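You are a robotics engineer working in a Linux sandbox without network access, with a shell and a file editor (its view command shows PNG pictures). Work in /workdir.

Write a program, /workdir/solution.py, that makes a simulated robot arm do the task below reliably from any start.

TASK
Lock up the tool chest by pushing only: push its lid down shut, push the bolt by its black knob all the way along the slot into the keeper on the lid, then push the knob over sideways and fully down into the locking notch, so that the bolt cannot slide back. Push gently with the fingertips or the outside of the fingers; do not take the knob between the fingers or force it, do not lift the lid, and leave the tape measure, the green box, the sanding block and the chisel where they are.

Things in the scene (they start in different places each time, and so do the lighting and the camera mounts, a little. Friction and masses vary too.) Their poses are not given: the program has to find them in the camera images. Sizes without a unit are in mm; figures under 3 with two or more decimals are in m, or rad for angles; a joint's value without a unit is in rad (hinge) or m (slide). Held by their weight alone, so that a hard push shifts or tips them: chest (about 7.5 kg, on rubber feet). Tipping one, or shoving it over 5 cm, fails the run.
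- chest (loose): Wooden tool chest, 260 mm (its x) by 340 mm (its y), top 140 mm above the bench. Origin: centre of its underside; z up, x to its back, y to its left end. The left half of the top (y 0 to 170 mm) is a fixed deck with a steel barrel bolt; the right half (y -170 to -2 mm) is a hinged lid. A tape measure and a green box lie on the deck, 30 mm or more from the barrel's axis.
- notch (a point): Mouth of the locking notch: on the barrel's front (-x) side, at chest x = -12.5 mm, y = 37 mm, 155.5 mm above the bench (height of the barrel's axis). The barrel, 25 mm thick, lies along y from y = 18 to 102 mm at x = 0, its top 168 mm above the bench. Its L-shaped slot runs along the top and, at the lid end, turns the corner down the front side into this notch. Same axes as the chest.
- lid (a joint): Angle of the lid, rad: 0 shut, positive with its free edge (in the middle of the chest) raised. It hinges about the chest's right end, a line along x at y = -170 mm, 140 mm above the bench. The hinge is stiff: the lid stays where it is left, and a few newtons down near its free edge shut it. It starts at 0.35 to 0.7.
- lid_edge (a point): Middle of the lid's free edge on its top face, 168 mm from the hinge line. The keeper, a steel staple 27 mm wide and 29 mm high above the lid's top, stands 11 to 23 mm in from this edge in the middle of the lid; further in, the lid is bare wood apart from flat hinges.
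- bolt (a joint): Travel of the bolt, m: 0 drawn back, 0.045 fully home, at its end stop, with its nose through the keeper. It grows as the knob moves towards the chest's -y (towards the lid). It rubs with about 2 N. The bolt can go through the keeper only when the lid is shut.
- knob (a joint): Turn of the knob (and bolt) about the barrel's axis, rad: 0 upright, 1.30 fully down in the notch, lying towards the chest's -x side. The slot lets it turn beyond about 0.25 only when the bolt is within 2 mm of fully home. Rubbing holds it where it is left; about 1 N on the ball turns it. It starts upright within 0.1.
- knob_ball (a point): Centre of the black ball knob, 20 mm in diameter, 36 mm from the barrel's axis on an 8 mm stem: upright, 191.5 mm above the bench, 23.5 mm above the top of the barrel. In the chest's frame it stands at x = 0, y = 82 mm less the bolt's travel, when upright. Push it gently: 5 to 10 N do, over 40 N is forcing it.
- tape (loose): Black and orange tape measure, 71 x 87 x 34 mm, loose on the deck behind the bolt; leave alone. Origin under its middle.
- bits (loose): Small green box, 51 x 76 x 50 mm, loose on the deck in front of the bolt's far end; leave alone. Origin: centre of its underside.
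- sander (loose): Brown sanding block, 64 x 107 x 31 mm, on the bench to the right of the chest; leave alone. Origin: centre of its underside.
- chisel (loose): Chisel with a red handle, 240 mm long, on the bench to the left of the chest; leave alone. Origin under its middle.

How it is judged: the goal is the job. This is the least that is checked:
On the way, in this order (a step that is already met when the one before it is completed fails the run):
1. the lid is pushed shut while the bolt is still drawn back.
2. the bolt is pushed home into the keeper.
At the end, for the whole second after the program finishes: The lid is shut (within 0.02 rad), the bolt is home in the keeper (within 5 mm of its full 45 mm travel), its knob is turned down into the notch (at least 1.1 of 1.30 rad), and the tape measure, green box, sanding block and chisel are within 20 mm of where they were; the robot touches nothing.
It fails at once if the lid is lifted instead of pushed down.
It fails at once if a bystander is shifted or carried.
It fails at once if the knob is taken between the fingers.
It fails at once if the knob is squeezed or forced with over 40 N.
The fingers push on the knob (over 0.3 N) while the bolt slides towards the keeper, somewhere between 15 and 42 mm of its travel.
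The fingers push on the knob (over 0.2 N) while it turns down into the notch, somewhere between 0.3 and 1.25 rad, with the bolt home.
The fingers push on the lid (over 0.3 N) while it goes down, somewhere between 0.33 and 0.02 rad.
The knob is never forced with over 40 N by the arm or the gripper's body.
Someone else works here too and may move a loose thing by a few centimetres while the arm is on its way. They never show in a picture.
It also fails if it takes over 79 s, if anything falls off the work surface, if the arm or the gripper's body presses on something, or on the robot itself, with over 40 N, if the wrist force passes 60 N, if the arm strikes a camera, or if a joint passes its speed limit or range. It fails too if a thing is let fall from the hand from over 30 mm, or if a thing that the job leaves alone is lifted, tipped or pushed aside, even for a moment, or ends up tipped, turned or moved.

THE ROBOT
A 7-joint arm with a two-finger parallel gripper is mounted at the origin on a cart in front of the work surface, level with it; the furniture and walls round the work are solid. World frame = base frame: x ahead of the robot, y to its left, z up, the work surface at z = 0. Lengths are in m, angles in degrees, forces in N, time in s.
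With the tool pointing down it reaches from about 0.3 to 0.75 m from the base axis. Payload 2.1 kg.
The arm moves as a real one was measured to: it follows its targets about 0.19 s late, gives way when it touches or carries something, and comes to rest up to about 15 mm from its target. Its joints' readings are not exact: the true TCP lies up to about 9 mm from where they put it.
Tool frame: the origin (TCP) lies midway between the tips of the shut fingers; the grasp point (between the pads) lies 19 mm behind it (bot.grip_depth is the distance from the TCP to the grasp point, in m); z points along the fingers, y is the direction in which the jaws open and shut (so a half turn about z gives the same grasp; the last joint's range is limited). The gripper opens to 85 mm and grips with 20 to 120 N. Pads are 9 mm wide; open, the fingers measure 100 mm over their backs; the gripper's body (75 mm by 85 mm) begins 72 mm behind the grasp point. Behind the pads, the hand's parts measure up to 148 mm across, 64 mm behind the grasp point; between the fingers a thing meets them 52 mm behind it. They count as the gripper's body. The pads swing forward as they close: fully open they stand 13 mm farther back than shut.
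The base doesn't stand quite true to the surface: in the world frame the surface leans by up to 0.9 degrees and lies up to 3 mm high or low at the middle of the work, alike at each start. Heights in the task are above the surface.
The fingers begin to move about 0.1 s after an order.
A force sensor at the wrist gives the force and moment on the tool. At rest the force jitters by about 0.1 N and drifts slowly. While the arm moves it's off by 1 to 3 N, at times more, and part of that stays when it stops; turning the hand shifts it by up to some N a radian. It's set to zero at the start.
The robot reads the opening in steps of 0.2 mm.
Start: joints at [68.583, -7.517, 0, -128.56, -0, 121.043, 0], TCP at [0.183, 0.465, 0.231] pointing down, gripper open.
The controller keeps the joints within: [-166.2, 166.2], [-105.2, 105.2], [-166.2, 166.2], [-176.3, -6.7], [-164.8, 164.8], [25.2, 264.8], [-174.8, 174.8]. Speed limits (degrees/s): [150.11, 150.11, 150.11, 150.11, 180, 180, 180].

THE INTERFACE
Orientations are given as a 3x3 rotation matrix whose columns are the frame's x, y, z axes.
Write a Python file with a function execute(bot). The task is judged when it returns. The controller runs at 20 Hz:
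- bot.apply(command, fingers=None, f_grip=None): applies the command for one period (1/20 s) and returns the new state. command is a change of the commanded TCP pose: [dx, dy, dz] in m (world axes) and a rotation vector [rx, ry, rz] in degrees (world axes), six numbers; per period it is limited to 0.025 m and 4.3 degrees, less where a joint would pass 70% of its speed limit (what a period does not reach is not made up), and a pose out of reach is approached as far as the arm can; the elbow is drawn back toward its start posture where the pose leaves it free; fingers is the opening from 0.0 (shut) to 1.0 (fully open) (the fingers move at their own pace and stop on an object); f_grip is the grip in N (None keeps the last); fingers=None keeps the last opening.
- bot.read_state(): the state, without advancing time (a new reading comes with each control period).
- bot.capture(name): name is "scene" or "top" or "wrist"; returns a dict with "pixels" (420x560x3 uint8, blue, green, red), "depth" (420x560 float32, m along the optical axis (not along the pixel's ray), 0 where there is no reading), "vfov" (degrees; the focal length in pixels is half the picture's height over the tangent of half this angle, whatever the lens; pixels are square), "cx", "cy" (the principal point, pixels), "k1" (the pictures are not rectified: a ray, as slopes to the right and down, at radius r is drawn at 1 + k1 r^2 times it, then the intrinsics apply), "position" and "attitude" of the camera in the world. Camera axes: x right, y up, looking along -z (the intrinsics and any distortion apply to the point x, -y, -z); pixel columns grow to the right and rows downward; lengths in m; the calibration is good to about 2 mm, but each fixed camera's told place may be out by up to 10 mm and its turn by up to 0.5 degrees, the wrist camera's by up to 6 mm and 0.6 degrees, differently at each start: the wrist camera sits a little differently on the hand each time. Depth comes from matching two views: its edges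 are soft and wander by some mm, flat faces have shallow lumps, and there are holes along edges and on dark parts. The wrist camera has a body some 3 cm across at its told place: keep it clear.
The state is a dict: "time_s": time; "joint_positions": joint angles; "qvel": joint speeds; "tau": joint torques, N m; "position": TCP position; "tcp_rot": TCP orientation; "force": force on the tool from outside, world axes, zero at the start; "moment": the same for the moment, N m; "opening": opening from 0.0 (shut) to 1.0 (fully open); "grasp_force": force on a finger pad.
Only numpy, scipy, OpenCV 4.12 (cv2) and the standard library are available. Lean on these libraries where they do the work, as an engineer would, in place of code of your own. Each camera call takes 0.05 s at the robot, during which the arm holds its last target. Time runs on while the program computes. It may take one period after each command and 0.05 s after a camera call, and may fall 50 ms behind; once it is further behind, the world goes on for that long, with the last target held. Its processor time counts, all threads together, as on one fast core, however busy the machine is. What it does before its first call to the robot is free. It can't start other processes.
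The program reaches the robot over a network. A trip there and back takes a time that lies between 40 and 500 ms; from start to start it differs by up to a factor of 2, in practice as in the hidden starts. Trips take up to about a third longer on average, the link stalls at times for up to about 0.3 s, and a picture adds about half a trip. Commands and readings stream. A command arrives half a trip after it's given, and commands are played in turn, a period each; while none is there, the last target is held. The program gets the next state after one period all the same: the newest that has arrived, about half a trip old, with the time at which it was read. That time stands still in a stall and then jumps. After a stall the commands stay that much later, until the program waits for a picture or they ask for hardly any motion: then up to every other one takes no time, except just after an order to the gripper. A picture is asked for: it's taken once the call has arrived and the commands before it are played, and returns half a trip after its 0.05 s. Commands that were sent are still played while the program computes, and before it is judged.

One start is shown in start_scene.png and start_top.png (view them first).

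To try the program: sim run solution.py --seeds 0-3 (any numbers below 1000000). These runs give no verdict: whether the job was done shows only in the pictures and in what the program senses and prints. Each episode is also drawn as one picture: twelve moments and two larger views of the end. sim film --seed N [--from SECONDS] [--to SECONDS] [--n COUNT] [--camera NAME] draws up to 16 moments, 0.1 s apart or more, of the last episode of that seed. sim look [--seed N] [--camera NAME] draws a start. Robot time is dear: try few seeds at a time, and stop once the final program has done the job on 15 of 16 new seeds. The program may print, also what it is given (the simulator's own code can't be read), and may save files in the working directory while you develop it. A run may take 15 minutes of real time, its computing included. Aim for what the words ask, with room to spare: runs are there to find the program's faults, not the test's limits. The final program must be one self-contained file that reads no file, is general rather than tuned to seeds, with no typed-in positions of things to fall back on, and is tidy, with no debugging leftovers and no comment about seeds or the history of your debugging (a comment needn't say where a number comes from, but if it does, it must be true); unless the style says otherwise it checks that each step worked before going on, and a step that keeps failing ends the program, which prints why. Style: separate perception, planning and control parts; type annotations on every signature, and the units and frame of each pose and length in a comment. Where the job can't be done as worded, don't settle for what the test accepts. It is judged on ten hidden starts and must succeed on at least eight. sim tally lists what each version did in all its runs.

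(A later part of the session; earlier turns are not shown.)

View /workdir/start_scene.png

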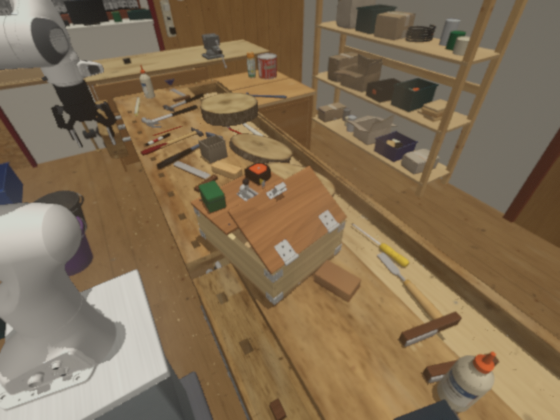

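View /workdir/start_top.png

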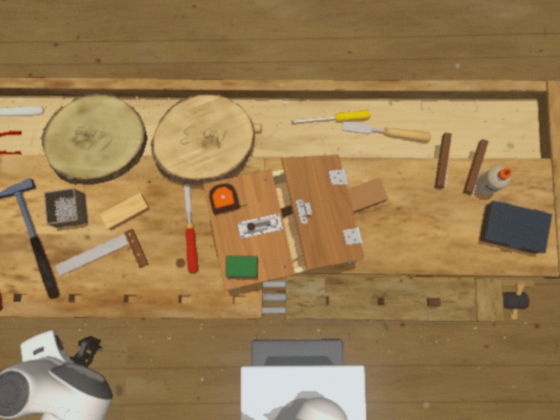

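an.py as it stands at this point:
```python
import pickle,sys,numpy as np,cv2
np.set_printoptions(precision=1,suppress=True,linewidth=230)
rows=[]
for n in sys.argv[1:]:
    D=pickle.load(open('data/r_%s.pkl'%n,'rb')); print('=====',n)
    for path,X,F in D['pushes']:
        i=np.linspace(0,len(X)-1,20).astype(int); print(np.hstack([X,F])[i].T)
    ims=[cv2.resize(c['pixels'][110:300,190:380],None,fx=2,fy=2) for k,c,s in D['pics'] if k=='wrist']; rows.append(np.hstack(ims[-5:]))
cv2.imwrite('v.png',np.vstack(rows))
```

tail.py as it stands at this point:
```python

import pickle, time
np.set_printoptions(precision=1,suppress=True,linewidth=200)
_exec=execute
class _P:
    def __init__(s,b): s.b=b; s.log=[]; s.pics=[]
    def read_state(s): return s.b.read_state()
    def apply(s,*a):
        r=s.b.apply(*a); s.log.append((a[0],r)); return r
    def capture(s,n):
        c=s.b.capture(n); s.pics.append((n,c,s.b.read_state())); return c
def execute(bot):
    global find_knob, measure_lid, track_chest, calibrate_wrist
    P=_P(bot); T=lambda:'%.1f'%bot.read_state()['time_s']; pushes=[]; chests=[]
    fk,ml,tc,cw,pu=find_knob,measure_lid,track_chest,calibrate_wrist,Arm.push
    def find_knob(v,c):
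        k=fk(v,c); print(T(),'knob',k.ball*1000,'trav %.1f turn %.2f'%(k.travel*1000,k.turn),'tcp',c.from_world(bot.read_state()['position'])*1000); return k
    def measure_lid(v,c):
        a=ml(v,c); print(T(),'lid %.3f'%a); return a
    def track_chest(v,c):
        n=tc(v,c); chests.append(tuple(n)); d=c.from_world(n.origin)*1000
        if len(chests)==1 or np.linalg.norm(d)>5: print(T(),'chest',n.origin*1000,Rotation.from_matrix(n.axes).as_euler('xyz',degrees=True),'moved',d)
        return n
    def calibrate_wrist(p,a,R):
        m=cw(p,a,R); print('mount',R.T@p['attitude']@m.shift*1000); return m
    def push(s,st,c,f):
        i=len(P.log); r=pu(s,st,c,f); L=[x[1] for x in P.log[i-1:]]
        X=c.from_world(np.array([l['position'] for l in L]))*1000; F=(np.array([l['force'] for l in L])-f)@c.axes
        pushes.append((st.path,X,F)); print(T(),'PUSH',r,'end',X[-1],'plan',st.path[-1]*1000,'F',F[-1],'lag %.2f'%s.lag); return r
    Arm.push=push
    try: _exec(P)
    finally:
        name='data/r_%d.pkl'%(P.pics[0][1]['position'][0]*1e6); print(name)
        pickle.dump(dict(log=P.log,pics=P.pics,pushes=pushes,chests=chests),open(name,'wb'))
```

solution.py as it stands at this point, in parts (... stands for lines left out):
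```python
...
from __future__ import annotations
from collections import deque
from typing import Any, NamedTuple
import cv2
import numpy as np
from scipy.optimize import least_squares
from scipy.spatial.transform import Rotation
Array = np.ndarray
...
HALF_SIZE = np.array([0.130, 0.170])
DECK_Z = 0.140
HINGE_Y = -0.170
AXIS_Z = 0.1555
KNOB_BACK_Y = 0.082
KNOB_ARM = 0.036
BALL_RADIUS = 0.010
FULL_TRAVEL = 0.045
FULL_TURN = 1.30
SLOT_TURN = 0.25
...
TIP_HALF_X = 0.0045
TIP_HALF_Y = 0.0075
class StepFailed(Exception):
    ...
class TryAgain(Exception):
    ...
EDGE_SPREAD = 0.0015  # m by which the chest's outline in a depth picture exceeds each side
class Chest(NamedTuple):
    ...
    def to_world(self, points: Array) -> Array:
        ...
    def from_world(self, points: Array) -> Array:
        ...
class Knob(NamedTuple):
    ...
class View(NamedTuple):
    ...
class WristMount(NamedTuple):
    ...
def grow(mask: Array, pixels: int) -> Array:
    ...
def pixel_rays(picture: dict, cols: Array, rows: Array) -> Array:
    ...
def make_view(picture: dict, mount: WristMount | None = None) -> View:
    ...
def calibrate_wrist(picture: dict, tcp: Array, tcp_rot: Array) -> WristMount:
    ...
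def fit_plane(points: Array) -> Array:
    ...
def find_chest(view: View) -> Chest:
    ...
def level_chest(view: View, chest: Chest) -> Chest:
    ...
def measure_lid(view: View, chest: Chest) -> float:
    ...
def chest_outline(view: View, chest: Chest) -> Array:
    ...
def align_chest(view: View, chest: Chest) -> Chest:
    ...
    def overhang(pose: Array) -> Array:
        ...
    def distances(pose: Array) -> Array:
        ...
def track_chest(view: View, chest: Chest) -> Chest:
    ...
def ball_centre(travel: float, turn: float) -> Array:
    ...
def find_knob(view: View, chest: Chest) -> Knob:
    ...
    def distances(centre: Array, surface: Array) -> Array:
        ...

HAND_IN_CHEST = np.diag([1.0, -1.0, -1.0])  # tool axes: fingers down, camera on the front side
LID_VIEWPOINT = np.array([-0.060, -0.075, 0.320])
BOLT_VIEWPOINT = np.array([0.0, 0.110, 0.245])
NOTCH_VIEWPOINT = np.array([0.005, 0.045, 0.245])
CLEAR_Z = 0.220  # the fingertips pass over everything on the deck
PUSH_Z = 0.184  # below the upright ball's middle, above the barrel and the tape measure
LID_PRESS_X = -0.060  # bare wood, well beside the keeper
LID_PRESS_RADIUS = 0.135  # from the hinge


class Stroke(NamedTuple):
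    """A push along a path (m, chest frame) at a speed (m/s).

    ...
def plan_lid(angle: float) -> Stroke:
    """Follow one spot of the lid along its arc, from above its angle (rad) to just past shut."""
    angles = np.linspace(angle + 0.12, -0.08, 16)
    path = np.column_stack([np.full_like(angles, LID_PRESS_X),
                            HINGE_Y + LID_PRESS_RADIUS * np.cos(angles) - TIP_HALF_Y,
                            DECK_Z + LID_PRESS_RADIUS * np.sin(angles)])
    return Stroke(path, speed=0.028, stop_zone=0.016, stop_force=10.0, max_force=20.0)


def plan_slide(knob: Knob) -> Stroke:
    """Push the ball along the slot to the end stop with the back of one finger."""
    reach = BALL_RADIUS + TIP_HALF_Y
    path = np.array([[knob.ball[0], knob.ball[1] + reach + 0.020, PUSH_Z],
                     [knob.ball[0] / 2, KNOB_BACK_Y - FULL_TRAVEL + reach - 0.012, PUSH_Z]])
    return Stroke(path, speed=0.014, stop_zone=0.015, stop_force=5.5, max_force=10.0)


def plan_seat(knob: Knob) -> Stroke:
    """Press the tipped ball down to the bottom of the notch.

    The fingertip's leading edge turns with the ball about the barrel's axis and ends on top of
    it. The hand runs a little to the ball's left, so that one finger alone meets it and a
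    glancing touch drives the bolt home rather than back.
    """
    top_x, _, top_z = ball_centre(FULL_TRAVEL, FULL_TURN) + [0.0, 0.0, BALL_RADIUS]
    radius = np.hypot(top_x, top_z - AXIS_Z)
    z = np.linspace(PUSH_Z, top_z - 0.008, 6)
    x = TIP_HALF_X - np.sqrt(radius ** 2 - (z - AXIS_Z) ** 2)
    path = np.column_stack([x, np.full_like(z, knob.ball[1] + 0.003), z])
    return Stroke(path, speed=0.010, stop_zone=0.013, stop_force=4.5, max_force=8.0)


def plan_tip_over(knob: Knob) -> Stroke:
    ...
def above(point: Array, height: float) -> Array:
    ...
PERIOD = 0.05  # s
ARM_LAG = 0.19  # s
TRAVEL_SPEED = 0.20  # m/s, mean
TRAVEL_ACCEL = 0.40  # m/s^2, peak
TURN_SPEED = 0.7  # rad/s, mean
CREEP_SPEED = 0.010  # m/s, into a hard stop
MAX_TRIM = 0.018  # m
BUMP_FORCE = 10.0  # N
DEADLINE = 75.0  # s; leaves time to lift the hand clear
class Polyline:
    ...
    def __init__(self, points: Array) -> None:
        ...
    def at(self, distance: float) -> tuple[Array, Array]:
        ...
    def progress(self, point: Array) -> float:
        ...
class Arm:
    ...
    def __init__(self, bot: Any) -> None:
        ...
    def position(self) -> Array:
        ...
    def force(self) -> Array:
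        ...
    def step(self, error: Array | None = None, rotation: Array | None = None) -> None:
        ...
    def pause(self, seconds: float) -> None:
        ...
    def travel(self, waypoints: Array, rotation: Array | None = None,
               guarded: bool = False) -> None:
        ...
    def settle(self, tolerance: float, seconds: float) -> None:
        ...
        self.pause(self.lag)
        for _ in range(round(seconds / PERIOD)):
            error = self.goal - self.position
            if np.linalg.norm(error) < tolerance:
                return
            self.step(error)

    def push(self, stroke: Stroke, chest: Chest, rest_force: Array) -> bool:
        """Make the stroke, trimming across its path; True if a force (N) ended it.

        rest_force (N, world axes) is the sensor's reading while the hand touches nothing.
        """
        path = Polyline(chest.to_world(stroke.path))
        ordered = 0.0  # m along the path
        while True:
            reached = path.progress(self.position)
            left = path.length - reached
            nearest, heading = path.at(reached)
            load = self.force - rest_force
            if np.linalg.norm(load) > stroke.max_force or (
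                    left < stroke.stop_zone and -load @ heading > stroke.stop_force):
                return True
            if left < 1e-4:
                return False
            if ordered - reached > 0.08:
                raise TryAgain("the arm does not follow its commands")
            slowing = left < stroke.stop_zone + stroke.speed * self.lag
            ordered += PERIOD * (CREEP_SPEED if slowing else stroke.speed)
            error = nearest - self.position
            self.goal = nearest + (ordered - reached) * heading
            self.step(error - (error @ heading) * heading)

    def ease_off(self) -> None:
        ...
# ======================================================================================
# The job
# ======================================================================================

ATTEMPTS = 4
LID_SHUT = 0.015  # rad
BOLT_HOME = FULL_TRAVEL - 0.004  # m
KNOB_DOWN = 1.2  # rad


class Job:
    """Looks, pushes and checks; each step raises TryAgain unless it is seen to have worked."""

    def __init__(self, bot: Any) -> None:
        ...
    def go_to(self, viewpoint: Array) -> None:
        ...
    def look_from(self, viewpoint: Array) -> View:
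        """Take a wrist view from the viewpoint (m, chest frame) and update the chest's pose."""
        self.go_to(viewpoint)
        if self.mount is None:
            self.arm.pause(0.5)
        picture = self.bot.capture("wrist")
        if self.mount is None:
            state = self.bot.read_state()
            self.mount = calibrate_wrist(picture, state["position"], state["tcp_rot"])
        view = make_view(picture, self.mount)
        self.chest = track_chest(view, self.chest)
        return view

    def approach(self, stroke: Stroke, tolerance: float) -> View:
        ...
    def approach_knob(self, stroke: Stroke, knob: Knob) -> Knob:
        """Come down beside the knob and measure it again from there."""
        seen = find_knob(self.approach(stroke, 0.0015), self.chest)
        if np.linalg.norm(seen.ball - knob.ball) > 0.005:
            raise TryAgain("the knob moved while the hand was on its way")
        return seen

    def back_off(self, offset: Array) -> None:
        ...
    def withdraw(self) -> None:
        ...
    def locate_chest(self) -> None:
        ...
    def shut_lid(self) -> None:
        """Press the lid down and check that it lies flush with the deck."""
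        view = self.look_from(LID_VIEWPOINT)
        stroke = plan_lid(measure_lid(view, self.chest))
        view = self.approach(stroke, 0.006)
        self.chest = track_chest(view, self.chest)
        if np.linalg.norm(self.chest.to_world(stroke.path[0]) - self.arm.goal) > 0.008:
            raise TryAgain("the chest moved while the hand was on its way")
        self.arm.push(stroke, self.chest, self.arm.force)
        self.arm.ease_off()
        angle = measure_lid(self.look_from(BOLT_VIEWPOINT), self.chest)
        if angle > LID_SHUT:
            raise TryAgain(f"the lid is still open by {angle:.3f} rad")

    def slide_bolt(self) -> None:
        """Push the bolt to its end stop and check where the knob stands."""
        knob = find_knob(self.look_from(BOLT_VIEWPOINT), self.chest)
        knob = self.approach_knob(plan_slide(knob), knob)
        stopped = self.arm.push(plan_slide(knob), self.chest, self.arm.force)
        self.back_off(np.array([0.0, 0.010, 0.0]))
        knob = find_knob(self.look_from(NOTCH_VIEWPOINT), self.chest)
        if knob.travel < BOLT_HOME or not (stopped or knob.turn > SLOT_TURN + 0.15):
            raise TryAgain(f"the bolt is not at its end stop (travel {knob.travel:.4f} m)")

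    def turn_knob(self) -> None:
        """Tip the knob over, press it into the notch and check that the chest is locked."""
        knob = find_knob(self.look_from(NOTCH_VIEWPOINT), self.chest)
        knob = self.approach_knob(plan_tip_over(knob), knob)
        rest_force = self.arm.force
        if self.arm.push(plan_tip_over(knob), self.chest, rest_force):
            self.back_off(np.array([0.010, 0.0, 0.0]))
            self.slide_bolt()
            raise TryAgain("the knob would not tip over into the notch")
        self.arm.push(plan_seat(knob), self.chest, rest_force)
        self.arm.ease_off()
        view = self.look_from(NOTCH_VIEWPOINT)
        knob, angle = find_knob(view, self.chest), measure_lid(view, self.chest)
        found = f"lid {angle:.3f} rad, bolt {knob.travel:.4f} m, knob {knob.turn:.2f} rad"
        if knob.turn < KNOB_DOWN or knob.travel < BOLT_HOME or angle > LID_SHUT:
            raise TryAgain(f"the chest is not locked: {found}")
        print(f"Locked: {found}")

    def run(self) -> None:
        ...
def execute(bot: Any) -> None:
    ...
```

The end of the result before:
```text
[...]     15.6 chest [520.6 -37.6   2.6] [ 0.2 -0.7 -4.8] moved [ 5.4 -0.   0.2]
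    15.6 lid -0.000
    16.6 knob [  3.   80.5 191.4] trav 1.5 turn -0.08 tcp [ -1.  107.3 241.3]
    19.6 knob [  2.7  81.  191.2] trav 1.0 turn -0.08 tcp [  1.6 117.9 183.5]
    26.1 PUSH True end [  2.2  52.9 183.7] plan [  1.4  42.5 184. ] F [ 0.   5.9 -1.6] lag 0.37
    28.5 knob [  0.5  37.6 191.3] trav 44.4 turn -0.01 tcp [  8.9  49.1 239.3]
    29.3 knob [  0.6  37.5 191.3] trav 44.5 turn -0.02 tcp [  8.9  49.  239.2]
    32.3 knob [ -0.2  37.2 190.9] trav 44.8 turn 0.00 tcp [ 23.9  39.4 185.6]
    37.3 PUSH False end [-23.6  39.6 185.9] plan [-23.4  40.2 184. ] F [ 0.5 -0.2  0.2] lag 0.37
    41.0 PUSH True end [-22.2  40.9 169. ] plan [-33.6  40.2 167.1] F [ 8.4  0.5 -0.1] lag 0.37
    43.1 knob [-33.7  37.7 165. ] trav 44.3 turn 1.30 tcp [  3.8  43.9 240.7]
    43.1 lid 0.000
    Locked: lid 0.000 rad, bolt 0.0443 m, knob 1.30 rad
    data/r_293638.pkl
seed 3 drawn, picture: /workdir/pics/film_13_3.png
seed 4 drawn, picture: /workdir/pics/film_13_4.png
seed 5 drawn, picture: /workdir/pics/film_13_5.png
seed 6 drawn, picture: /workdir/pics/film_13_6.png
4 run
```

```bash
cd /workdir; sed -i "s/in D\['pushes'\]:/in D['pushes'][2:]:/" an.py; python3 an.py 313504 311952 287627 293638; sim film --seed 6 --from 35 --to 41.5 --n 12 --camera wrist
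```

```text
===== 313504
[[ 25.3  25.3  25.3  24.8  22.8  20.5  17.7  15.   12.2   8.6   5.6   2.4  -0.7  -4.7  -7.8 -10.9 -13.6 -16.1 -19.8 -23.9]
 [ 40.8  39.5  39.1  39.   39.2  39.5  39.9  40.2  40.4  40.5  40.6  40.6  40.7  40.8  40.9  40.9  40.8  40.3  39.7  39.6]
 [185.6 185.7 185.7 185.2 183.4 182.6 183.5 185.1 186.  186.4 186.6 186.5 186.1 185.2 184.2 182.9 182.3 183.2 184.9 185.7]
 [ -0.1   0.    0.2   0.1  -0.1  -0.1   1.    0.8   0.5   0.9   1.1   1.1   1.2   1.    1.1   1.8   1.4   1.1   1.    0.7]
 [  0.3   0.   -0.   -0.   -0.2  -0.4  -0.4  -0.8  -0.2  -0.7   0.4  -0.1  -0.1   0.3   0.1   0.4   0.4  -0.2  -0.3   0. ]
 [ -0.1   0.1  -0.   -0.4   0.    0.   -0.5  -0.8  -0.7  -0.2  -0.2   0.1   0.2   0.3  -0.6  -1.1  -1.1   0.1   0.1   0.5]]
[[-23.9 -25.1 -27.3 -27.6 -27.5 -27.4 -27.4 -27.6 -27.7 -28.2 -29.4 -30.3 -28.8 -26.1 -24.8 -24.  -23.3 -23.1 -22.9 -22.8]
 [ 39.6  39.7  39.9  40.   40.   40.1  40.   40.1  40.1  40.1  40.2  40.3  40.2  40.   39.9  39.8  39.8  39.7  39.7  39.7]
 [185.7 185.7 185.4 185.4 185.3 185.2 185.  184.6 184.3 183.7 182.3 180.1 177.6 174.3 173.6 172.8 172.  171.5 171.1 170.8]
 [  0.7   0.6   0.5   0.   -0.4  -0.3  -1.1  -2.5  -3.4  -3.5  -3.6  -2.3  -1.1  -1.    0.    0.3   0.1   0.7   1.3   1.2]
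 [  0.   -0.3   0.1  -0.5   0.1  -0.2  -0.2  -0.3  -0.2  -0.4  -1.1  -0.2  -0.4  -0.5  -0.2   0.1  -0.3   0.1  -0.4  -0.2]
 [  0.5   0.4   0.5  -0.    0.1   1.3   2.    3.2   4.3   4.2   4.3   2.8   1.7   3.3   1.8   1.6   2.5   3.3   4.1   4.8]]
===== 311952
[[ 27.2  27.   26.8  26.5  25.5  22.9  20.6  18.5  15.   12.    8.5   5.    0.6  -2.4  -4.8  -9.3 -12.3 -16.2 -19.7 -23.4]
 [ 42.9  42.   41.3  40.3  39.2  38.6  38.7  39.   39.3  40.   40.8  41.3  41.6  41.7  41.7  41.8  41.8  41.4  40.8  40.3]
 [185.7 185.7 185.7 185.7 185.1 183.  182.3 182.8 183.9 185.3 186.6 187.1 186.9 186.3 185.7 184.1 183.1 183.4 184.  184.6]
 [  0.1  -0.1   0.4   0.1   0.4  -0.1   0.1   0.8   1.1   0.8   1.4   1.2   1.1   1.9   0.9   1.8   1.4   1.    0.9   0.5]
 [  0.1  -0.2   0.2  -0.1  -0.3  -0.1   0.1  -0.2  -0.4  -1.   -0.5  -0.6  -0.6  -0.4  -0.    0.    0.3   0.3  -0.   -0.1]
 [ -0.1  -0.1  -0.2  -0.3   0.3  -0.2  -0.1  -0.8  -1.1  -0.7  -0.3  -0.8  -0.7  -0.9  -0.5  -0.9  -0.6  -0.3   0.2   0. ]]
[[-23.4 -25.3 -26.3 -28.3 -29.3 -28.7 -28.1 -27.9 -27.8 -27.8 -27.8 -27.9 -28.2 -28.3 -29.7 -30.8 -32.1 -32.7 -31.8 -31.4]
 [ 40.3  40.1  40.   40.   40.   39.8  39.7  39.6  39.5  39.5  39.5  39.5  39.6  39.6  39.7  39.8  39.9  39.9  39.8  39.8]
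 [184.6 184.8 184.8 184.9 184.9 185.3 185.4 185.2 184.6 184.6 184.4 184.2 183.8 183.8 182.2 180.9 179.1 177.4 174.5 173.6]
 [  0.5   0.2  -0.    0.7   0.4   0.1   0.1   0.1  -0.9  -0.9  -2.1  -2.9  -3.2  -3.5  -3.5  -4.   -4.2  -3.2  -1.8  -5.2]
 [ -0.1   0.1   0.1  -0.1   0.2   0.1  -0.   -0.3   0.2   0.3   0.    0.2   0.    0.1  -0.6  -1.7  -1.   -0.1   0.2   0.3]
 [  0.   -0.   -0.2   0.4   0.3   0.   -0.   -0.    2.    2.    3.2   3.6   4.3   4.1   4.5   4.1   4.    2.9   1.7   7.8]]
===== 287627
[[ 24.8  24.9  24.9  24.6  22.6  19.8  17.4  14.6  11.9   8.7   5.6   1.8  -1.3  -5.3  -8.7 -11.8 -15.1 -18.8 -22.3 -26.5]
 [ 39.9  39.8  39.5  39.2  39.3  39.7  40.   40.2  40.2  40.3  40.4  40.4  40.5  40.5  40.6  40.6  40.3  39.5  39.2  39.5]
 [185.7 185.8 185.8 185.5 183.6 182.4 183.8 185.5 186.2 186.6 186.7 186.5 186.  185.  183.8 182.3 182.  183.9 185.3 185.9]
 [ -0.   -0.1  -0.   -0.    0.4   0.1   1.    0.7   0.7   1.    1.1   1.    1.2   0.8   1.4   1.6   1.3   0.7   0.7   0.3]
 [  0.    0.   -0.2   0.1  -0.1  -0.3  -0.5   0.4  -0.2   0.   -0.3   0.2   0.3   0.4   0.6   0.5  -0.   -0.1  -0.1  -0.1]
 [ -0.    0.1  -0.1  -0.1   0.1   0.   -0.4  -0.1  -0.4  -0.3  -0.1   0.    0.6   0.3  -0.4  -0.8  -0.2  -0.1   0.    0.5]]
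[[-26.5 -27.2 -27.7 -28.1 -28.8 -29.3 -29.8 -30.7 -30.6 -29.9 -28.4 -27.7 -27.5 -27.5 -27.5 -27.5 -27.6 -27.6 -27.7 -27.7]
 [ 39.5  39.6  39.7  39.7  39.8  39.9  39.9  40.1  40.1  40.1  40.4  40.5  40.6  40.6  40.6  40.6  40.6  40.6  40.6  40.5]
 [185.9 185.9 185.9 185.9 185.8 185.7 185.6 185.3 185.3 185.6 185.8 185.5 184.9 184.6 184.6 184.6 184.5 184.3 184.1 184. ]
 [  0.3   0.5   0.5   0.7   0.1   0.4   0.1   0.5   0.1   0.6   0.2  -0.3  -1.6  -3.1  -3.   -3.   -3.3  -4.5  -5.2  -6.1]
 [ -0.1  -0.3  -0.3  -0.6  -0.2  -0.3  -0.1  -0.1  -0.1   0.1  -0.1  -0.1  -0.2  -0.5  -0.5  -0.3  -0.4  -0.5  -0.5  -0.2]
 [  0.5   0.3   0.9   0.3   0.4   0.7   0.7   0.3  -0.3   0.6  -0.    0.2   2.1   3.5   3.4   3.8   4.2   4.8   5.6   6.3]]
===== 293638
[[ 23.8  23.9  23.9  23.8  22.2  19.7  16.3  14.4  11.2   8.2   4.8   1.5  -1.8  -4.9  -8.2 -11.4 -13.5 -17.4 -19.5 -23.6]
 [ 39.4  39.4  39.4  39.4  39.3  39.2  39.8  40.   40.1  40.2  40.3  40.4  40.5  40.5  40.6  40.6  40.4  40.1  39.9  39.6]
 [185.6 185.6 185.6 185.5 184.  182.8 184.2 185.4 186.  186.3 186.4 186.2 185.6 184.9 183.8 182.6 182.5 184.6 185.5 185.9]
 [ -0.    0.1   0.    0.1  -0.1  -0.2   0.5   1.1   1.2   1.    1.2   1.    1.5   0.8   1.5   1.8   1.7   1.    0.7   0.5]
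 [  0.2   0.1   0.   -0.1  -0.1  -0.2  -0.1  -0.1   0.   -0.   -0.2   0.3   0.4   0.4   0.4   0.7   0.1   0.3   0.3  -0.2]
 [  0.1   0.1  -0.    0.2   0.1   0.1   0.2  -0.6  -0.6  -0.1   0.2   0.3   0.   -0.   -0.5  -0.8  -1.2   0.2  -0.    0.2]]
[[-23.6 -25.9 -28.5 -27.6 -27.  -27.  -27.2 -27.5 -28.9 -26.5 -23.9 -22.  -21.5 -21.4 -21.3 -21.5 -21.7 -21.9 -22.  -22.2]
 [ 39.6  39.4  39.2  39.3  39.3  39.3  39.4  39.4  39.5  40.1  40.5  40.7  40.9  40.9  40.9  40.9  40.9  40.9  40.9  40.9]
 [185.9 185.7 185.3 185.6 184.7 184.5 184.  183.5 181.5 177.2 172.8 170.7 169.6 169.1 168.6 168.7 168.7 168.8 168.9 169. ]
 [  0.5   0.6   0.7   0.4  -1.5  -2.   -4.   -4.7  -3.   -0.1   0.1   0.4   0.8   1.1   1.8   3.2   3.9   5.5   6.2   8.4]
 [ -0.2  -0.5   0.3   0.    0.    0.   -0.4  -0.7  -0.4   0.3  -0.3  -0.2  -0.4  -0.2  -0.2  -0.1  -0.1   0.2   0.3   0.5]
 [  0.2   0.1   0.6  -0.1   2.3   3.1   4.8   5.    3.7   1.    2.4   1.4   1.8   2.6   3.2   2.8   2.4   1.6   0.9  -0.1]]
picture: /workdir/pics/part_0_6.png
```

View /workdir/pics/part_0_6.png

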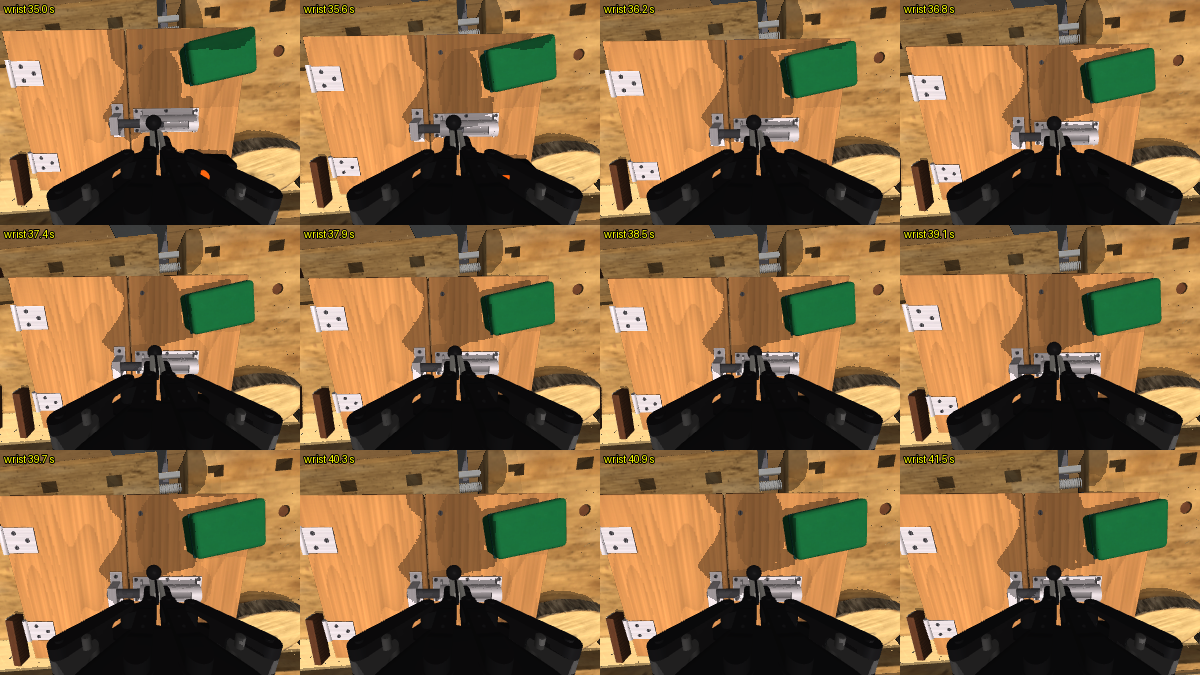

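```bash
cd /workdir; cat > ed.py <<'E'
s=open('solution.py').read()
a=s.index("def plan_seat"); b=s.index("def above")
s=s[:a]+'''def plan_turn(knob: Knob) -> Stroke:
    """Push the ball over from the back and on down to the bottom of the notch.

    The fingertip's leading edge runs in level, then turns with the ball about the barrel's axis,
    inside the ball's own circle so that it cannot ride over it. The hand keeps a little to the
    ball's left, so that one finger alone meets it and a glancing touch drives the bolt home.
    """
    y = knob.ball[1] + 0.003
    angles = np.linspace(0.0, FULL_TURN + 0.05, 20)
    arc = np.column_stack([TIP_HALF_X - TURN_RADIUS * np.sin(angles), np.full_like(angles, y),
                           AXIS_Z + TURN_RADIUS * np.cos(angles)])
    start = [max(knob.ball[0], -0.010) + BALL_RADIUS + TIP_HALF_X + 0.010, y, arc[0, 2]]
    return Stroke(np.vstack([start, arc]), speed=0.012, stop_zone=0.014, stop_force=4.5,
                  max_force=8.0)


'''+s[b:]
a=s.index('        """Tip the knob over, press'); b=s.index("        found = ")
s=s[:a]+'''        """Push the knob over into the notch and check that the chest is locked."""
        knob = find_knob(self.look_from(NOTCH_VIEWPOINT), self.chest)
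        knob = self.approach_knob(plan_turn(knob), knob)
        stopped = self.arm.push(plan_turn(knob), self.chest)
        self.back_off(np.array([0.006, 0.0, 0.006]))
        view = self.look_from(NOTCH_VIEWPOINT)
        knob, angle = find_knob(view, self.chest), measure_lid(view, self.chest)
        if knob.turn < IN_NOTCH and (stopped or knob.travel < BOLT_HOME):
            self.slide_bolt()
            raise TryAgain("the knob would not enter the notch, so the bolt was pushed again")
'''+s[b:]
def r(a,b,n=1):
    global s
    assert s.count(a)==n,a
    s=s.replace(a,b)
r("self.chest, self.arm.force)","self.chest)",2)
r('''chest: Chest, rest_force: Array) -> bool:
        """Make the stroke, trimming across its path; True if a force (N) ended it.

        rest_force (N, world axes) is the sensor's reading while the hand touches nothing.
        """
''','''chest: Chest) -> bool:
        """Make the stroke from free space, trimming across its path; True if a force ended it."""
        rest_force = self.force
''')
r("SLOT_TURN + 0.15","IN_NOTCH")
r("KNOB_DOWN = 1.2  # rad","IN_NOTCH = SLOT_TURN + 0.15  # rad; a turn that only a bolt at home allows\nKNOB_DOWN = 1.24  # rad")
r("PUSH_Z","SLIDE_Z",3)
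r("LID_PRESS_X = ","TURN_RADIUS = 0.031  # of the fingertip's leading edge about the barrel's axis\nLID_PRESS_X = ")
open('solution.py','w').write(s)
E
python3 ed.py; sed -i 's/def push(s,st,c,f):/def push(s,st,c):/; s/i=len(P.log); r=pu(s,st,c,f)/f=s.force; i=len(P.log); r=pu(s,st,c)/' tail.py; cat solution.py tail.py > dbg.py && sim run dbg.py --seeds 5-8 | tee o.txt; python3 an.py $(grep -oP 'r_\K\d+' o.txt)
```

```text
seed 5: ran (43.11 s, 0.18 s of it while the program computed)
  peaks (forces smoothed over 0.04 s; joint_speed as a share of its limit): {'wrist_N': 14.19, 'joint_speed': 0.17}
  printed:
    mount [ 4.7  2.  -2.8]
    5.7 chest [524.1  67.7   3.5] [ 0.1 -0.6 18.3] moved [-5.4 -7.4  3.5]
    5.7 lid 0.628
    12.9 PUSH True end [-59.5 -42.7 139.8] plan [-60.  -42.9 129.2] F [-2.7  2.8 10.8] lag 0.38
    15.8 chest [527.2  70.6   4. ] [ 0.3 -0.7 18.6] moved [5.  1.4 0.5]
    15.8 lid -0.002
    16.7 knob [  0.6  77.1 191.2] trav 4.9 turn -0.02 tcp [ -1.1 106.4 241.3]
    19.7 knob [  0.4  77.1 191. ] trav 4.9 turn -0.01 tcp [ -0.6 114.9 183.9]
    25.9 PUSH True end [  0.3  53.  183.6] plan [  0.2  42.5 184. ] F [-0.9  6.1 -0.9] lag 0.38
    28.2 knob [  1.9  37.5 191.2] trav 44.5 turn -0.05 tcp [  7.6  47.9 240. ]
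    29.2 knob [  1.8  37.5 191.2] trav 44.5 turn -0.05 tcp [  7.4  48.1 239.9]
    32.3 knob [  1.2  37.2 190.8] trav 44.8 turn -0.03 tcp [ 24.9  39.8 186.3]
    39.3 PUSH True end [-21.5  40.1 167.6] plan [-25.7  40.2 162.3] F [ 5.  -0.2  2.9] lag 0.38
    41.6 knob [-33.8  37.5 164.6] trav 44.5 turn 1.31 tcp [  3.6  44.6 241.9]
    41.6 lid -0.001
    Locked: lid -0.001 rad, bolt 0.0445 m, knob 1.31 rad
    data/r_287627.pkl
seed 6: ran (42.98 s, 0.09 s of it while the program computed)
  peaks (forces smoothed over 0.04 s; joint_speed as a share of its limit): {'wrist_N': 13.48, 'joint_speed': 0.2}
  printed:
    mount [-0.   2.2  4.2]
    5.8 chest [515.9 -37.5   1.8] [ 0.1 -0.7 -5.1] moved [0.3 0.4 1.8]
    5.8 lid 0.571
    12.7 PUSH True end [-59.5 -42.7 140.3] plan [-60.  -42.9 129.2] F [-3.   1.6 10.8] lag 0.37
    15.6 chest [520.6 -37.6   2.6] [ 0.2 -0.7 -4.8] moved [ 5.4 -0.   0.2]
    15.6 lid -0.000
    16.6 knob [  3.   80.5 191.4] trav 1.5 turn -0.08 tcp [ -1.  107.3 241.3]
    19.6 knob [  2.7  81.  191.2] trav 1.0 turn -0.08 tcp [  1.6 117.9 183.5]
    26.1 PUSH True end [  2.2  52.9 183.7] plan [  1.4  42.5 184. ] F [ 0.   5.9 -1.6] lag 0.37
    28.5 knob [  0.5  37.6 191.3] trav 44.4 turn -0.01 tcp [  8.9  49.1 239.3]
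    29.3 knob [  0.6  37.5 191.3] trav 44.5 turn -0.02 tcp [  8.9  49.  239.2]
    32.3 knob [ -0.1  37.2 190.9] trav 44.8 turn 0.00 tcp [ 23.9  39.4 186.1]
    39.2 PUSH True end [-21.6  40.2 168.1] plan [-25.7  40.2 162.3] F [4.6 0.3 3.1] lag 0.37
    41.5 knob [-34.   37.8 164.8] trav 44.2 turn 1.30 tcp [  3.5  44.2 241.8]
    41.5 lid -0.002
    Locked: lid -0.002 rad, bolt 0.0442 m, knob 1.30 rad
    data/r_293638.pkl
seed 7: ran (42.55 s, 0.12 s of it while the program computed)
  peaks (forces smoothed over 0.04 s; joint_speed as a share of its limit): {'wrist_N': 15.19, 'joint_speed': 0.19}
  printed:
    mount [-0.4 -1.1 -0.5]
    5.8 chest [491.4  -2.2   4.5] [ 0.2 -0.9 20. ] moved [-5.  -3.3  4.5]
    5.8 lid 0.574
    13.2 PUSH True end [-59.9 -43.  138.2] plan [-60.  -42.9 129.2] F [-3.2  2.6 10.8] lag 0.38
    16.2 chest [496.    0.8   4.9] [ 0.3 -1.1 20.2] moved [ 6.9  0.8 -0.1]
    16.2 lid -0.001
    17.1 knob [  3.3  74.8 191.2] trav 7.2 turn -0.09 tcp [ -1.9 107.8 241. ]
    19.8 knob [  2.7  74.3 190.8] trav 7.7 turn -0.08 tcp [  2.2 112.7 184.1]
    25.8 PUSH True end [  1.8  52.7 183.7] plan [  1.4  42.5 184. ] F [-0.9  6.1  0.1] lag 0.38
    28.1 knob [  4.3  37.4 190.9] trav 44.6 turn -0.12 tcp [  9.9  50.3 240.2]
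    29.0 knob [  4.3  36.9 190.8] trav 45.1 turn -0.12 tcp [  9.5  49.3 240.2]
    31.9 knob [  3.7  36.5 190.4] trav 45.5 turn -0.11 tcp [ 27.5  39.8 186.3]
    38.8 PUSH True end [-22.2  39.8 168. ] plan [-25.7  39.5 162.3] F [4.5 1.6 3.3] lag 0.38
    41.1 knob [-34.   37.2 164.8] trav 44.8 turn 1.30 tcp [  3.4  44.4 241. ]
    41.1 lid -0.001
    Locked: lid -0.001 rad, bolt 0.0448 m, knob 1.30 rad
    data/r_309256.pkl
seed 8: ran (43.23 s, 0.12 s of it while the program computed)
  peaks (forces smoothed over 0.04 s; joint_speed as a share of its limit): {'wrist_N': 14.66, 'joint_speed': 0.17}
  printed:
    mount [-1.  -1.4  1.6]
    5.6 chest [506.6  94.6   3.1] [ 0.6 -0.7 13.5] moved [1.1 1.3 3.1]
    5.6 lid 0.670
    12.9 PUSH True end [-59.5 -43.2 140.4] plan [-60.  -42.9 129.2] F [-3.2  0.8 10.6] lag 0.41
    15.9 lid -0.001
    16.9 knob [  1.6  80.6 191.4] trav 1.4 turn -0.04 tcp [ -1.  106.5 241.3]
    20.1 knob [  1.5  80.3 191.1] trav 1.7 turn -0.04 tcp [  0.2 118.5 183.9]
    26.6 PUSH True end [ -0.8  52.6 183.9] plan [  0.8  42.5 184. ] F [-0.6  5.9  1.7] lag 0.41
    28.9 knob [ -1.4  37.8 191.2] trav 44.2 turn 0.04 tcp [  7.9  48.8 239.3]
    29.8 knob [ -1.4  37.9 191.2] trav 44.1 turn 0.04 tcp [  7.6  48.7 239.2]
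    33.0 knob [ -2.1  37.3 190.9] trav 44.7 turn 0.06 tcp [ 21.8  40.  186.3]
    39.4 PUSH True end [-21.4  40.7 168.2] plan [-25.7  40.3 162.3] F [3.3 0.7 3.8] lag 0.41
    41.8 knob [-33.7  37.5 165. ] trav 44.5 turn 1.30 tcp [  3.7  45.2 241.2]
    41.8 lid -0.000
    Locked: lid -0.000 rad, bolt 0.0445 m, knob 1.30 rad
    data/r_286410.pkl
seed 5 drawn, picture: /workdir/pics/film_17_5.png
seed 6 drawn, picture: /workdir/pics/film_17_6.png
seed 7 drawn, picture: /workdir/pics/film_17_7.png
seed 8 drawn, picture: /workdir/pics/film_17_8.png
4 run
===== 287627
[[ 24.8  24.9  24.8  22.9  19.8  16.7  12.9   9.1   5.1   0.4  -3.8  -8.3 -11.9 -15.4 -16.7 -19.4 -20.8 -21.2 -21.4 -21.5]
 [ 39.9  39.8  39.3  39.4  39.8  40.2  40.3  40.3  40.4  40.5  40.5  40.   39.8  39.9  39.9  40.   40.1  40.1  40.1  40.1]
 [186.2 186.3 186.3 184.4 183.7 186.  187.2 187.7 187.8 187.5 186.2 182.  177.7 174.8 173.6 170.5 168.5 167.7 167.6 167.6]
 [ -0.1  -0.1   0.1   0.1   0.4   1.1   0.9   1.1   1.2   0.5   1.    0.7   0.6   0.6   1.1   1.8   2.6   3.3   3.9   5. ]
 [ -0.1  -0.1  -0.1  -0.3  -0.3   0.   -0.2  -0.3   0.2   0.1   0.4   0.1  -0.1  -0.   -0.1  -0.1  -0.   -0.1  -0.   -0.2]
 [ -0.    0.    0.1   0.1   0.2   0.1  -0.5  -0.1   0.1   0.7   1.    0.8   0.7   0.5   0.3  -0.2  -0.6   0.7   1.3   2.9]]
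===== 293638
[[ 23.8  23.9  23.9  22.6  19.6  15.4  12.    8.3   4.3   0.1  -4.8  -8.9 -12.4 -14.5 -17.1 -19.3 -20.8 -21.3 -21.4 -21.6]
 [ 39.4  39.4  39.4  39.3  39.5  40.2  40.3  40.4  40.5  40.6  40.3  39.9  39.8  39.9  39.9  40.1  40.1  40.2  40.2  40.2]
 [186.1 186.1 186.1 184.9 183.9 186.3 187.4 187.8 187.8 187.4 184.6 180.2 177.5 176.3 173.9 171.3 169.1 168.3 168.2 168.1]
 [ -0.    0.1  -0.1   0.    0.2   1.    1.2   0.9   1.    1.2   1.1   0.8   0.8   1.3   1.4   2.1   2.6   3.4   3.7   4.6]
 [  0.2  -0.1   0.3  -0.3   0.    0.    0.4  -0.    0.5   0.5  -0.2   0.2   0.2   0.4   0.1   0.1   0.3   0.2   0.    0.3]
 [  0.1  -0.    0.1   0.   -0.   -0.6  -0.5   0.1   0.5   0.8   0.8   1.2   0.9  -0.4  -0.2  -0.1  -0.    0.7   2.1   3.1]]
===== 309256
[[ 27.7  27.4  26.9  24.7  21.9  18.4  14.8  10.6   6.9   2.6  -2.8  -6.9 -10.8 -14.5 -17.2 -19.7 -21.3 -21.9 -22.  -22.2]
 [ 40.8  39.3  37.9  38.   38.8  39.5  39.7  39.8  39.9  40.   39.7  39.5  39.5  39.7  39.8  39.8  39.8  39.8  39.8  39.8]
 [186.2 186.3 186.2 184.2 183.8 186.4 187.5 188.2 188.5 188.3 185.2 181.5 179.  176.6 174.2 171.5 169.2 168.2 168.1 168. ]
 [ -0.1   0.2  -0.1   0.2   0.3   0.9   0.8   1.1   1.2   0.8   0.3   0.2   0.3   1.2   1.1   1.9   2.3   2.8   3.7   4.5]
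 [ -0.1   0.1   0.2   0.   -0.   -0.2  -0.1   0.2   0.5   0.2   0.    0.3   0.    0.1   0.4   0.7   0.9   1.1   1.3   1.6]
 [  0.   -0.1  -0.2  -0.2  -0.2  -0.5  -0.4   0.1   0.8   1.6   1.2   0.9   1.    0.4   0.1  -0.7  -0.5   0.9   2.2   3.3]]
===== 286410
[[ 21.7  21.8  21.8  20.4  17.9  14.6  11.6   8.    4.1   0.1  -4.   -8.1 -11.  -14.5 -17.4 -19.6 -20.9 -21.1 -21.2 -21.4]
 [ 40.1  40.   39.6  39.6  39.6  39.6  39.9  40.1  40.2  40.3  40.4  40.7  40.8  40.7  40.7  40.7  40.7  40.7  40.7  40.7]
 [186.2 186.3 186.3 185.  183.3 184.7 186.7 187.4 187.4 187.  186.1 183.4 180.5 176.6 173.6 170.7 168.7 168.3 168.2 168.2]
 [  0.1   0.    0.1   0.3   0.4   0.3   1.2   0.7   1.    1.2   0.8   0.4   0.7   0.7   0.3   0.9   1.3   1.9   2.5   3.3]
 [ -0.1  -0.1  -0.2  -0.2  -0.   -0.1  -0.3  -0.4  -0.3  -0.7  -0.7  -0.4  -0.4  -0.3   0.2   0.6   0.7   0.7   0.7   0.7]
 [  0.1  -0.4  -0.1  -0.    0.1   0.2  -0.5  -0.1  -0.3  -0.2   0.8   1.    1.1   1.1   0.7   0.6   0.5   2.    2.8   3.8]]
```

```bash
cd /workdir; cat > ed.py <<'E'
s=open('solution.py').read()
def r(a,b,n=1):
    global s
    assert s.count(a)==n,a
    s=s.replace(a,b)
r("TURN_RADIUS = 0.031  # of the fingertip's leading edge about the barrel's axis","TURN_RADII = (0.031, 0.033)  # fingertip's leading edge to the barrel's axis, first and last")
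r("    arc = np.column","    radii = np.linspace(*TURN_RADII, len(angles))\n    arc = np.column")
r("TURN_RADIUS","radii",2)
r("stop_force=10.0, max_force=20.0","stop_force=7.5, max_force=15.0")
open('solution.py','w').write(s)
E
python3 ed.py; cat > inj.py <<'E'

_seen={}; _ap=Job.approach; _ps=plan_slide
def _approach(s,st,tol):
    k=st.speed; _seen[k]=_seen.get(k,0)+1
    if MODE==0 and _seen[k]==1:
        d={.028:[.02,.025,0],.014:[0,-.035,0],.012:[.02,-.02,0]}[k]; print('INJECT',d)
        s.chest=Chest(s.chest.to_world(np.array(d)),s.chest.axes)
    return _ap(s,st,tol)
Job.approach=_approach
_pu=Arm.push
def _push(s,st,c):
    if MODE==1 and st.speed==.014 and _seen[.014]==1:
        p=st.path.copy(); p[-1,1]=0.062; _pu(s,st._replace(path=p),c); print('INJECT short'); return True
    return _pu(s,st,c)
Arm.push=_push
E
(cat solution.py tail.py inj.py; echo MODE=0) > i0.py; (cat solution.py tail.py inj.py; echo MODE=1; echo BOLT_HOME=0.034) > i1.py; sim run i0.py --seeds 9; sim run i1.py --seeds 10
```

```text
seed 9: ran (57.4 s, 0.14 s of it while the program computed)
  peaks (forces smoothed over 0.04 s; joint_speed as a share of its limit): {'wrist_N': 16.18, 'joint_speed': 0.18}
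  printed:
    mount [ 0.3  3.1 -1. ]
    6.0 chest [529.6 -50.2   3. ] [ 0.2 -0.2 13.4] moved [-21.5  -5.4   3. ]
    6.0 lid 0.448
    INJECT [0.02, 0.025, 0]
    8.3 chest [529.8 -49.2   3.7] [ 0.1 -0.4 13.4] moved [-19.5 -24.    0.7]
    shut_lid: the chest moved while the hand was on its way
    10.3 lid 0.447
    17.1 PUSH True end [-59.5 -43.3 138.1] plan [-60.  -42.9 129.2] F [-2.1  2.5  8.3] lag 0.43
    19.9 lid -0.002
    20.9 knob [ -2.8  74.4 191.2] trav 7.6 turn 0.08 tcp [ -1.8 106.7 241.1]
    INJECT [0, -0.035, 0]
    slide_bolt: the knob does not show in the wrist picture
    25.9 chest [533.7 -48.9   4. ] [ 0.2 -0.4 13.7] moved [-0.8 34.5 -0.2]
    25.9 knob [  2.9  74.2 191.3] trav 7.8 turn -0.08 tcp [  3.8  75.7 239.9]
    29.1 knob [  4.1  74.5 191.5] trav 7.5 turn -0.11 tcp [  1.7 112.3 183.7]
    35.1 PUSH True end [  2.5  53.6 183.9] plan [  2.   42.5 184. ] F [ 0.1  6.1 -0. ] lag 0.43
    37.5 knob [  2.   37.5 191.3] trav 44.5 turn -0.06 tcp [  7.8  48.  239.7]
    38.3 knob [  2.5  37.6 191.3] trav 44.4 turn -0.07 tcp [  7.5  48.2 239.6]
    INJECT [0.02, -0.02, 0]
    41.7 knob [-18.3  56.7 191.1] trav 25.3 turn 0.47 tcp [ 25.   40.2 186.1]
    turn_knob: the knob moved while the hand was on its way
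    43.4 chest [532.6 -51.3   3.7] [ 0.1 -0.3 13.6] moved [-20.7  18.8  -0.1]
    43.5 knob [  2.   38.1 191.4] trav 43.9 turn -0.06 tcp [ 33.   25.6 240.9]
    46.6 knob [  2.7  38.4 191.5] trav 43.6 turn -0.08 tcp [ 25.2  41.5 186.1]
    53.6 PUSH True end [-22.2  41.  170. ] plan [-27.7  41.4 162.7] F [3.7 0.2 3.5] lag 0.43
    55.9 knob [-33.3  37.8 164.9] trav 44.2 turn 1.29 tcp [  2.8  42.9 240.8]
    55.9 lid -0.001
    Locked: lid -0.001 rad, bolt 0.0442 m, knob 1.29 rad
    data/r_287761.pkl
seed 9 drawn, picture: /workdir/pics/film_18_9.png
1 run
seed 10: ran (40.98 s, 0.12 s of it while the program computed)
  peaks (forces smoothed over 0.04 s; joint_speed as a share of its limit): {'wrist_N': 10.73, 'joint_speed': 0.19}
  printed:
    mount [-2.9 -3.5 -2.7]
    5.9 chest [514.7 -43.1   0.3] [-0.  -0.5  5.6] moved [ -4.9 -12.2   0.3]
    5.9 lid 0.510
    12.2 PUSH True end [-59.3 -43.2 141.4] plan [-60.  -42.9 129.2] F [-2.   1.4  8.1] lag 0.37
    15.1 chest [519.3 -41.3   2.1] [ 0.  -0.7  5.8] moved [6.  0.1 1.2]
    15.1 lid -0.000
    16.0 knob [  0.7  78.1 191.4] trav 3.9 turn -0.02 tcp [ -1.1 107.2 241.3]
    18.7 knob [  0.4  78.3 191.5] trav 3.7 turn -0.01 tcp [ -0.6 116.  183.9]
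    INJECT short
    24.1 PUSH True end [  0.2  61.7 183.7] plan [  0.2  42.5 184. ] F [-0.9  2.3  0. ] lag 0.37
    26.6 knob [  1.3  42.  191.2] trav 40.0 turn -0.04 tcp [  8.3  48.8 240.2]
    27.5 knob [  1.6  42.  191.4] trav 40.0 turn -0.05 tcp [  8.4  48.8 240.1]
    30.3 knob [  1.3  42.1 191.1] trav 39.9 turn -0.04 tcp [ 24.9  44.2 186.1]
    37.2 PUSH True end [-21.6  45.6 169.4] plan [-27.7  45.1 162.7] F [7.6 1.6 1. ] lag 0.37
    39.5 knob [-33.6  39.7 164.9] trav 42.3 turn 1.30 tcp [  3.5  46.2 241.1]
    39.5 lid -0.002
    Locked: lid -0.002 rad, bolt 0.0423 m, knob 1.30 rad
    data/r_300542.pkl
seed 10 drawn, picture: /workdir/pics/film_19_10.png
1 run
```

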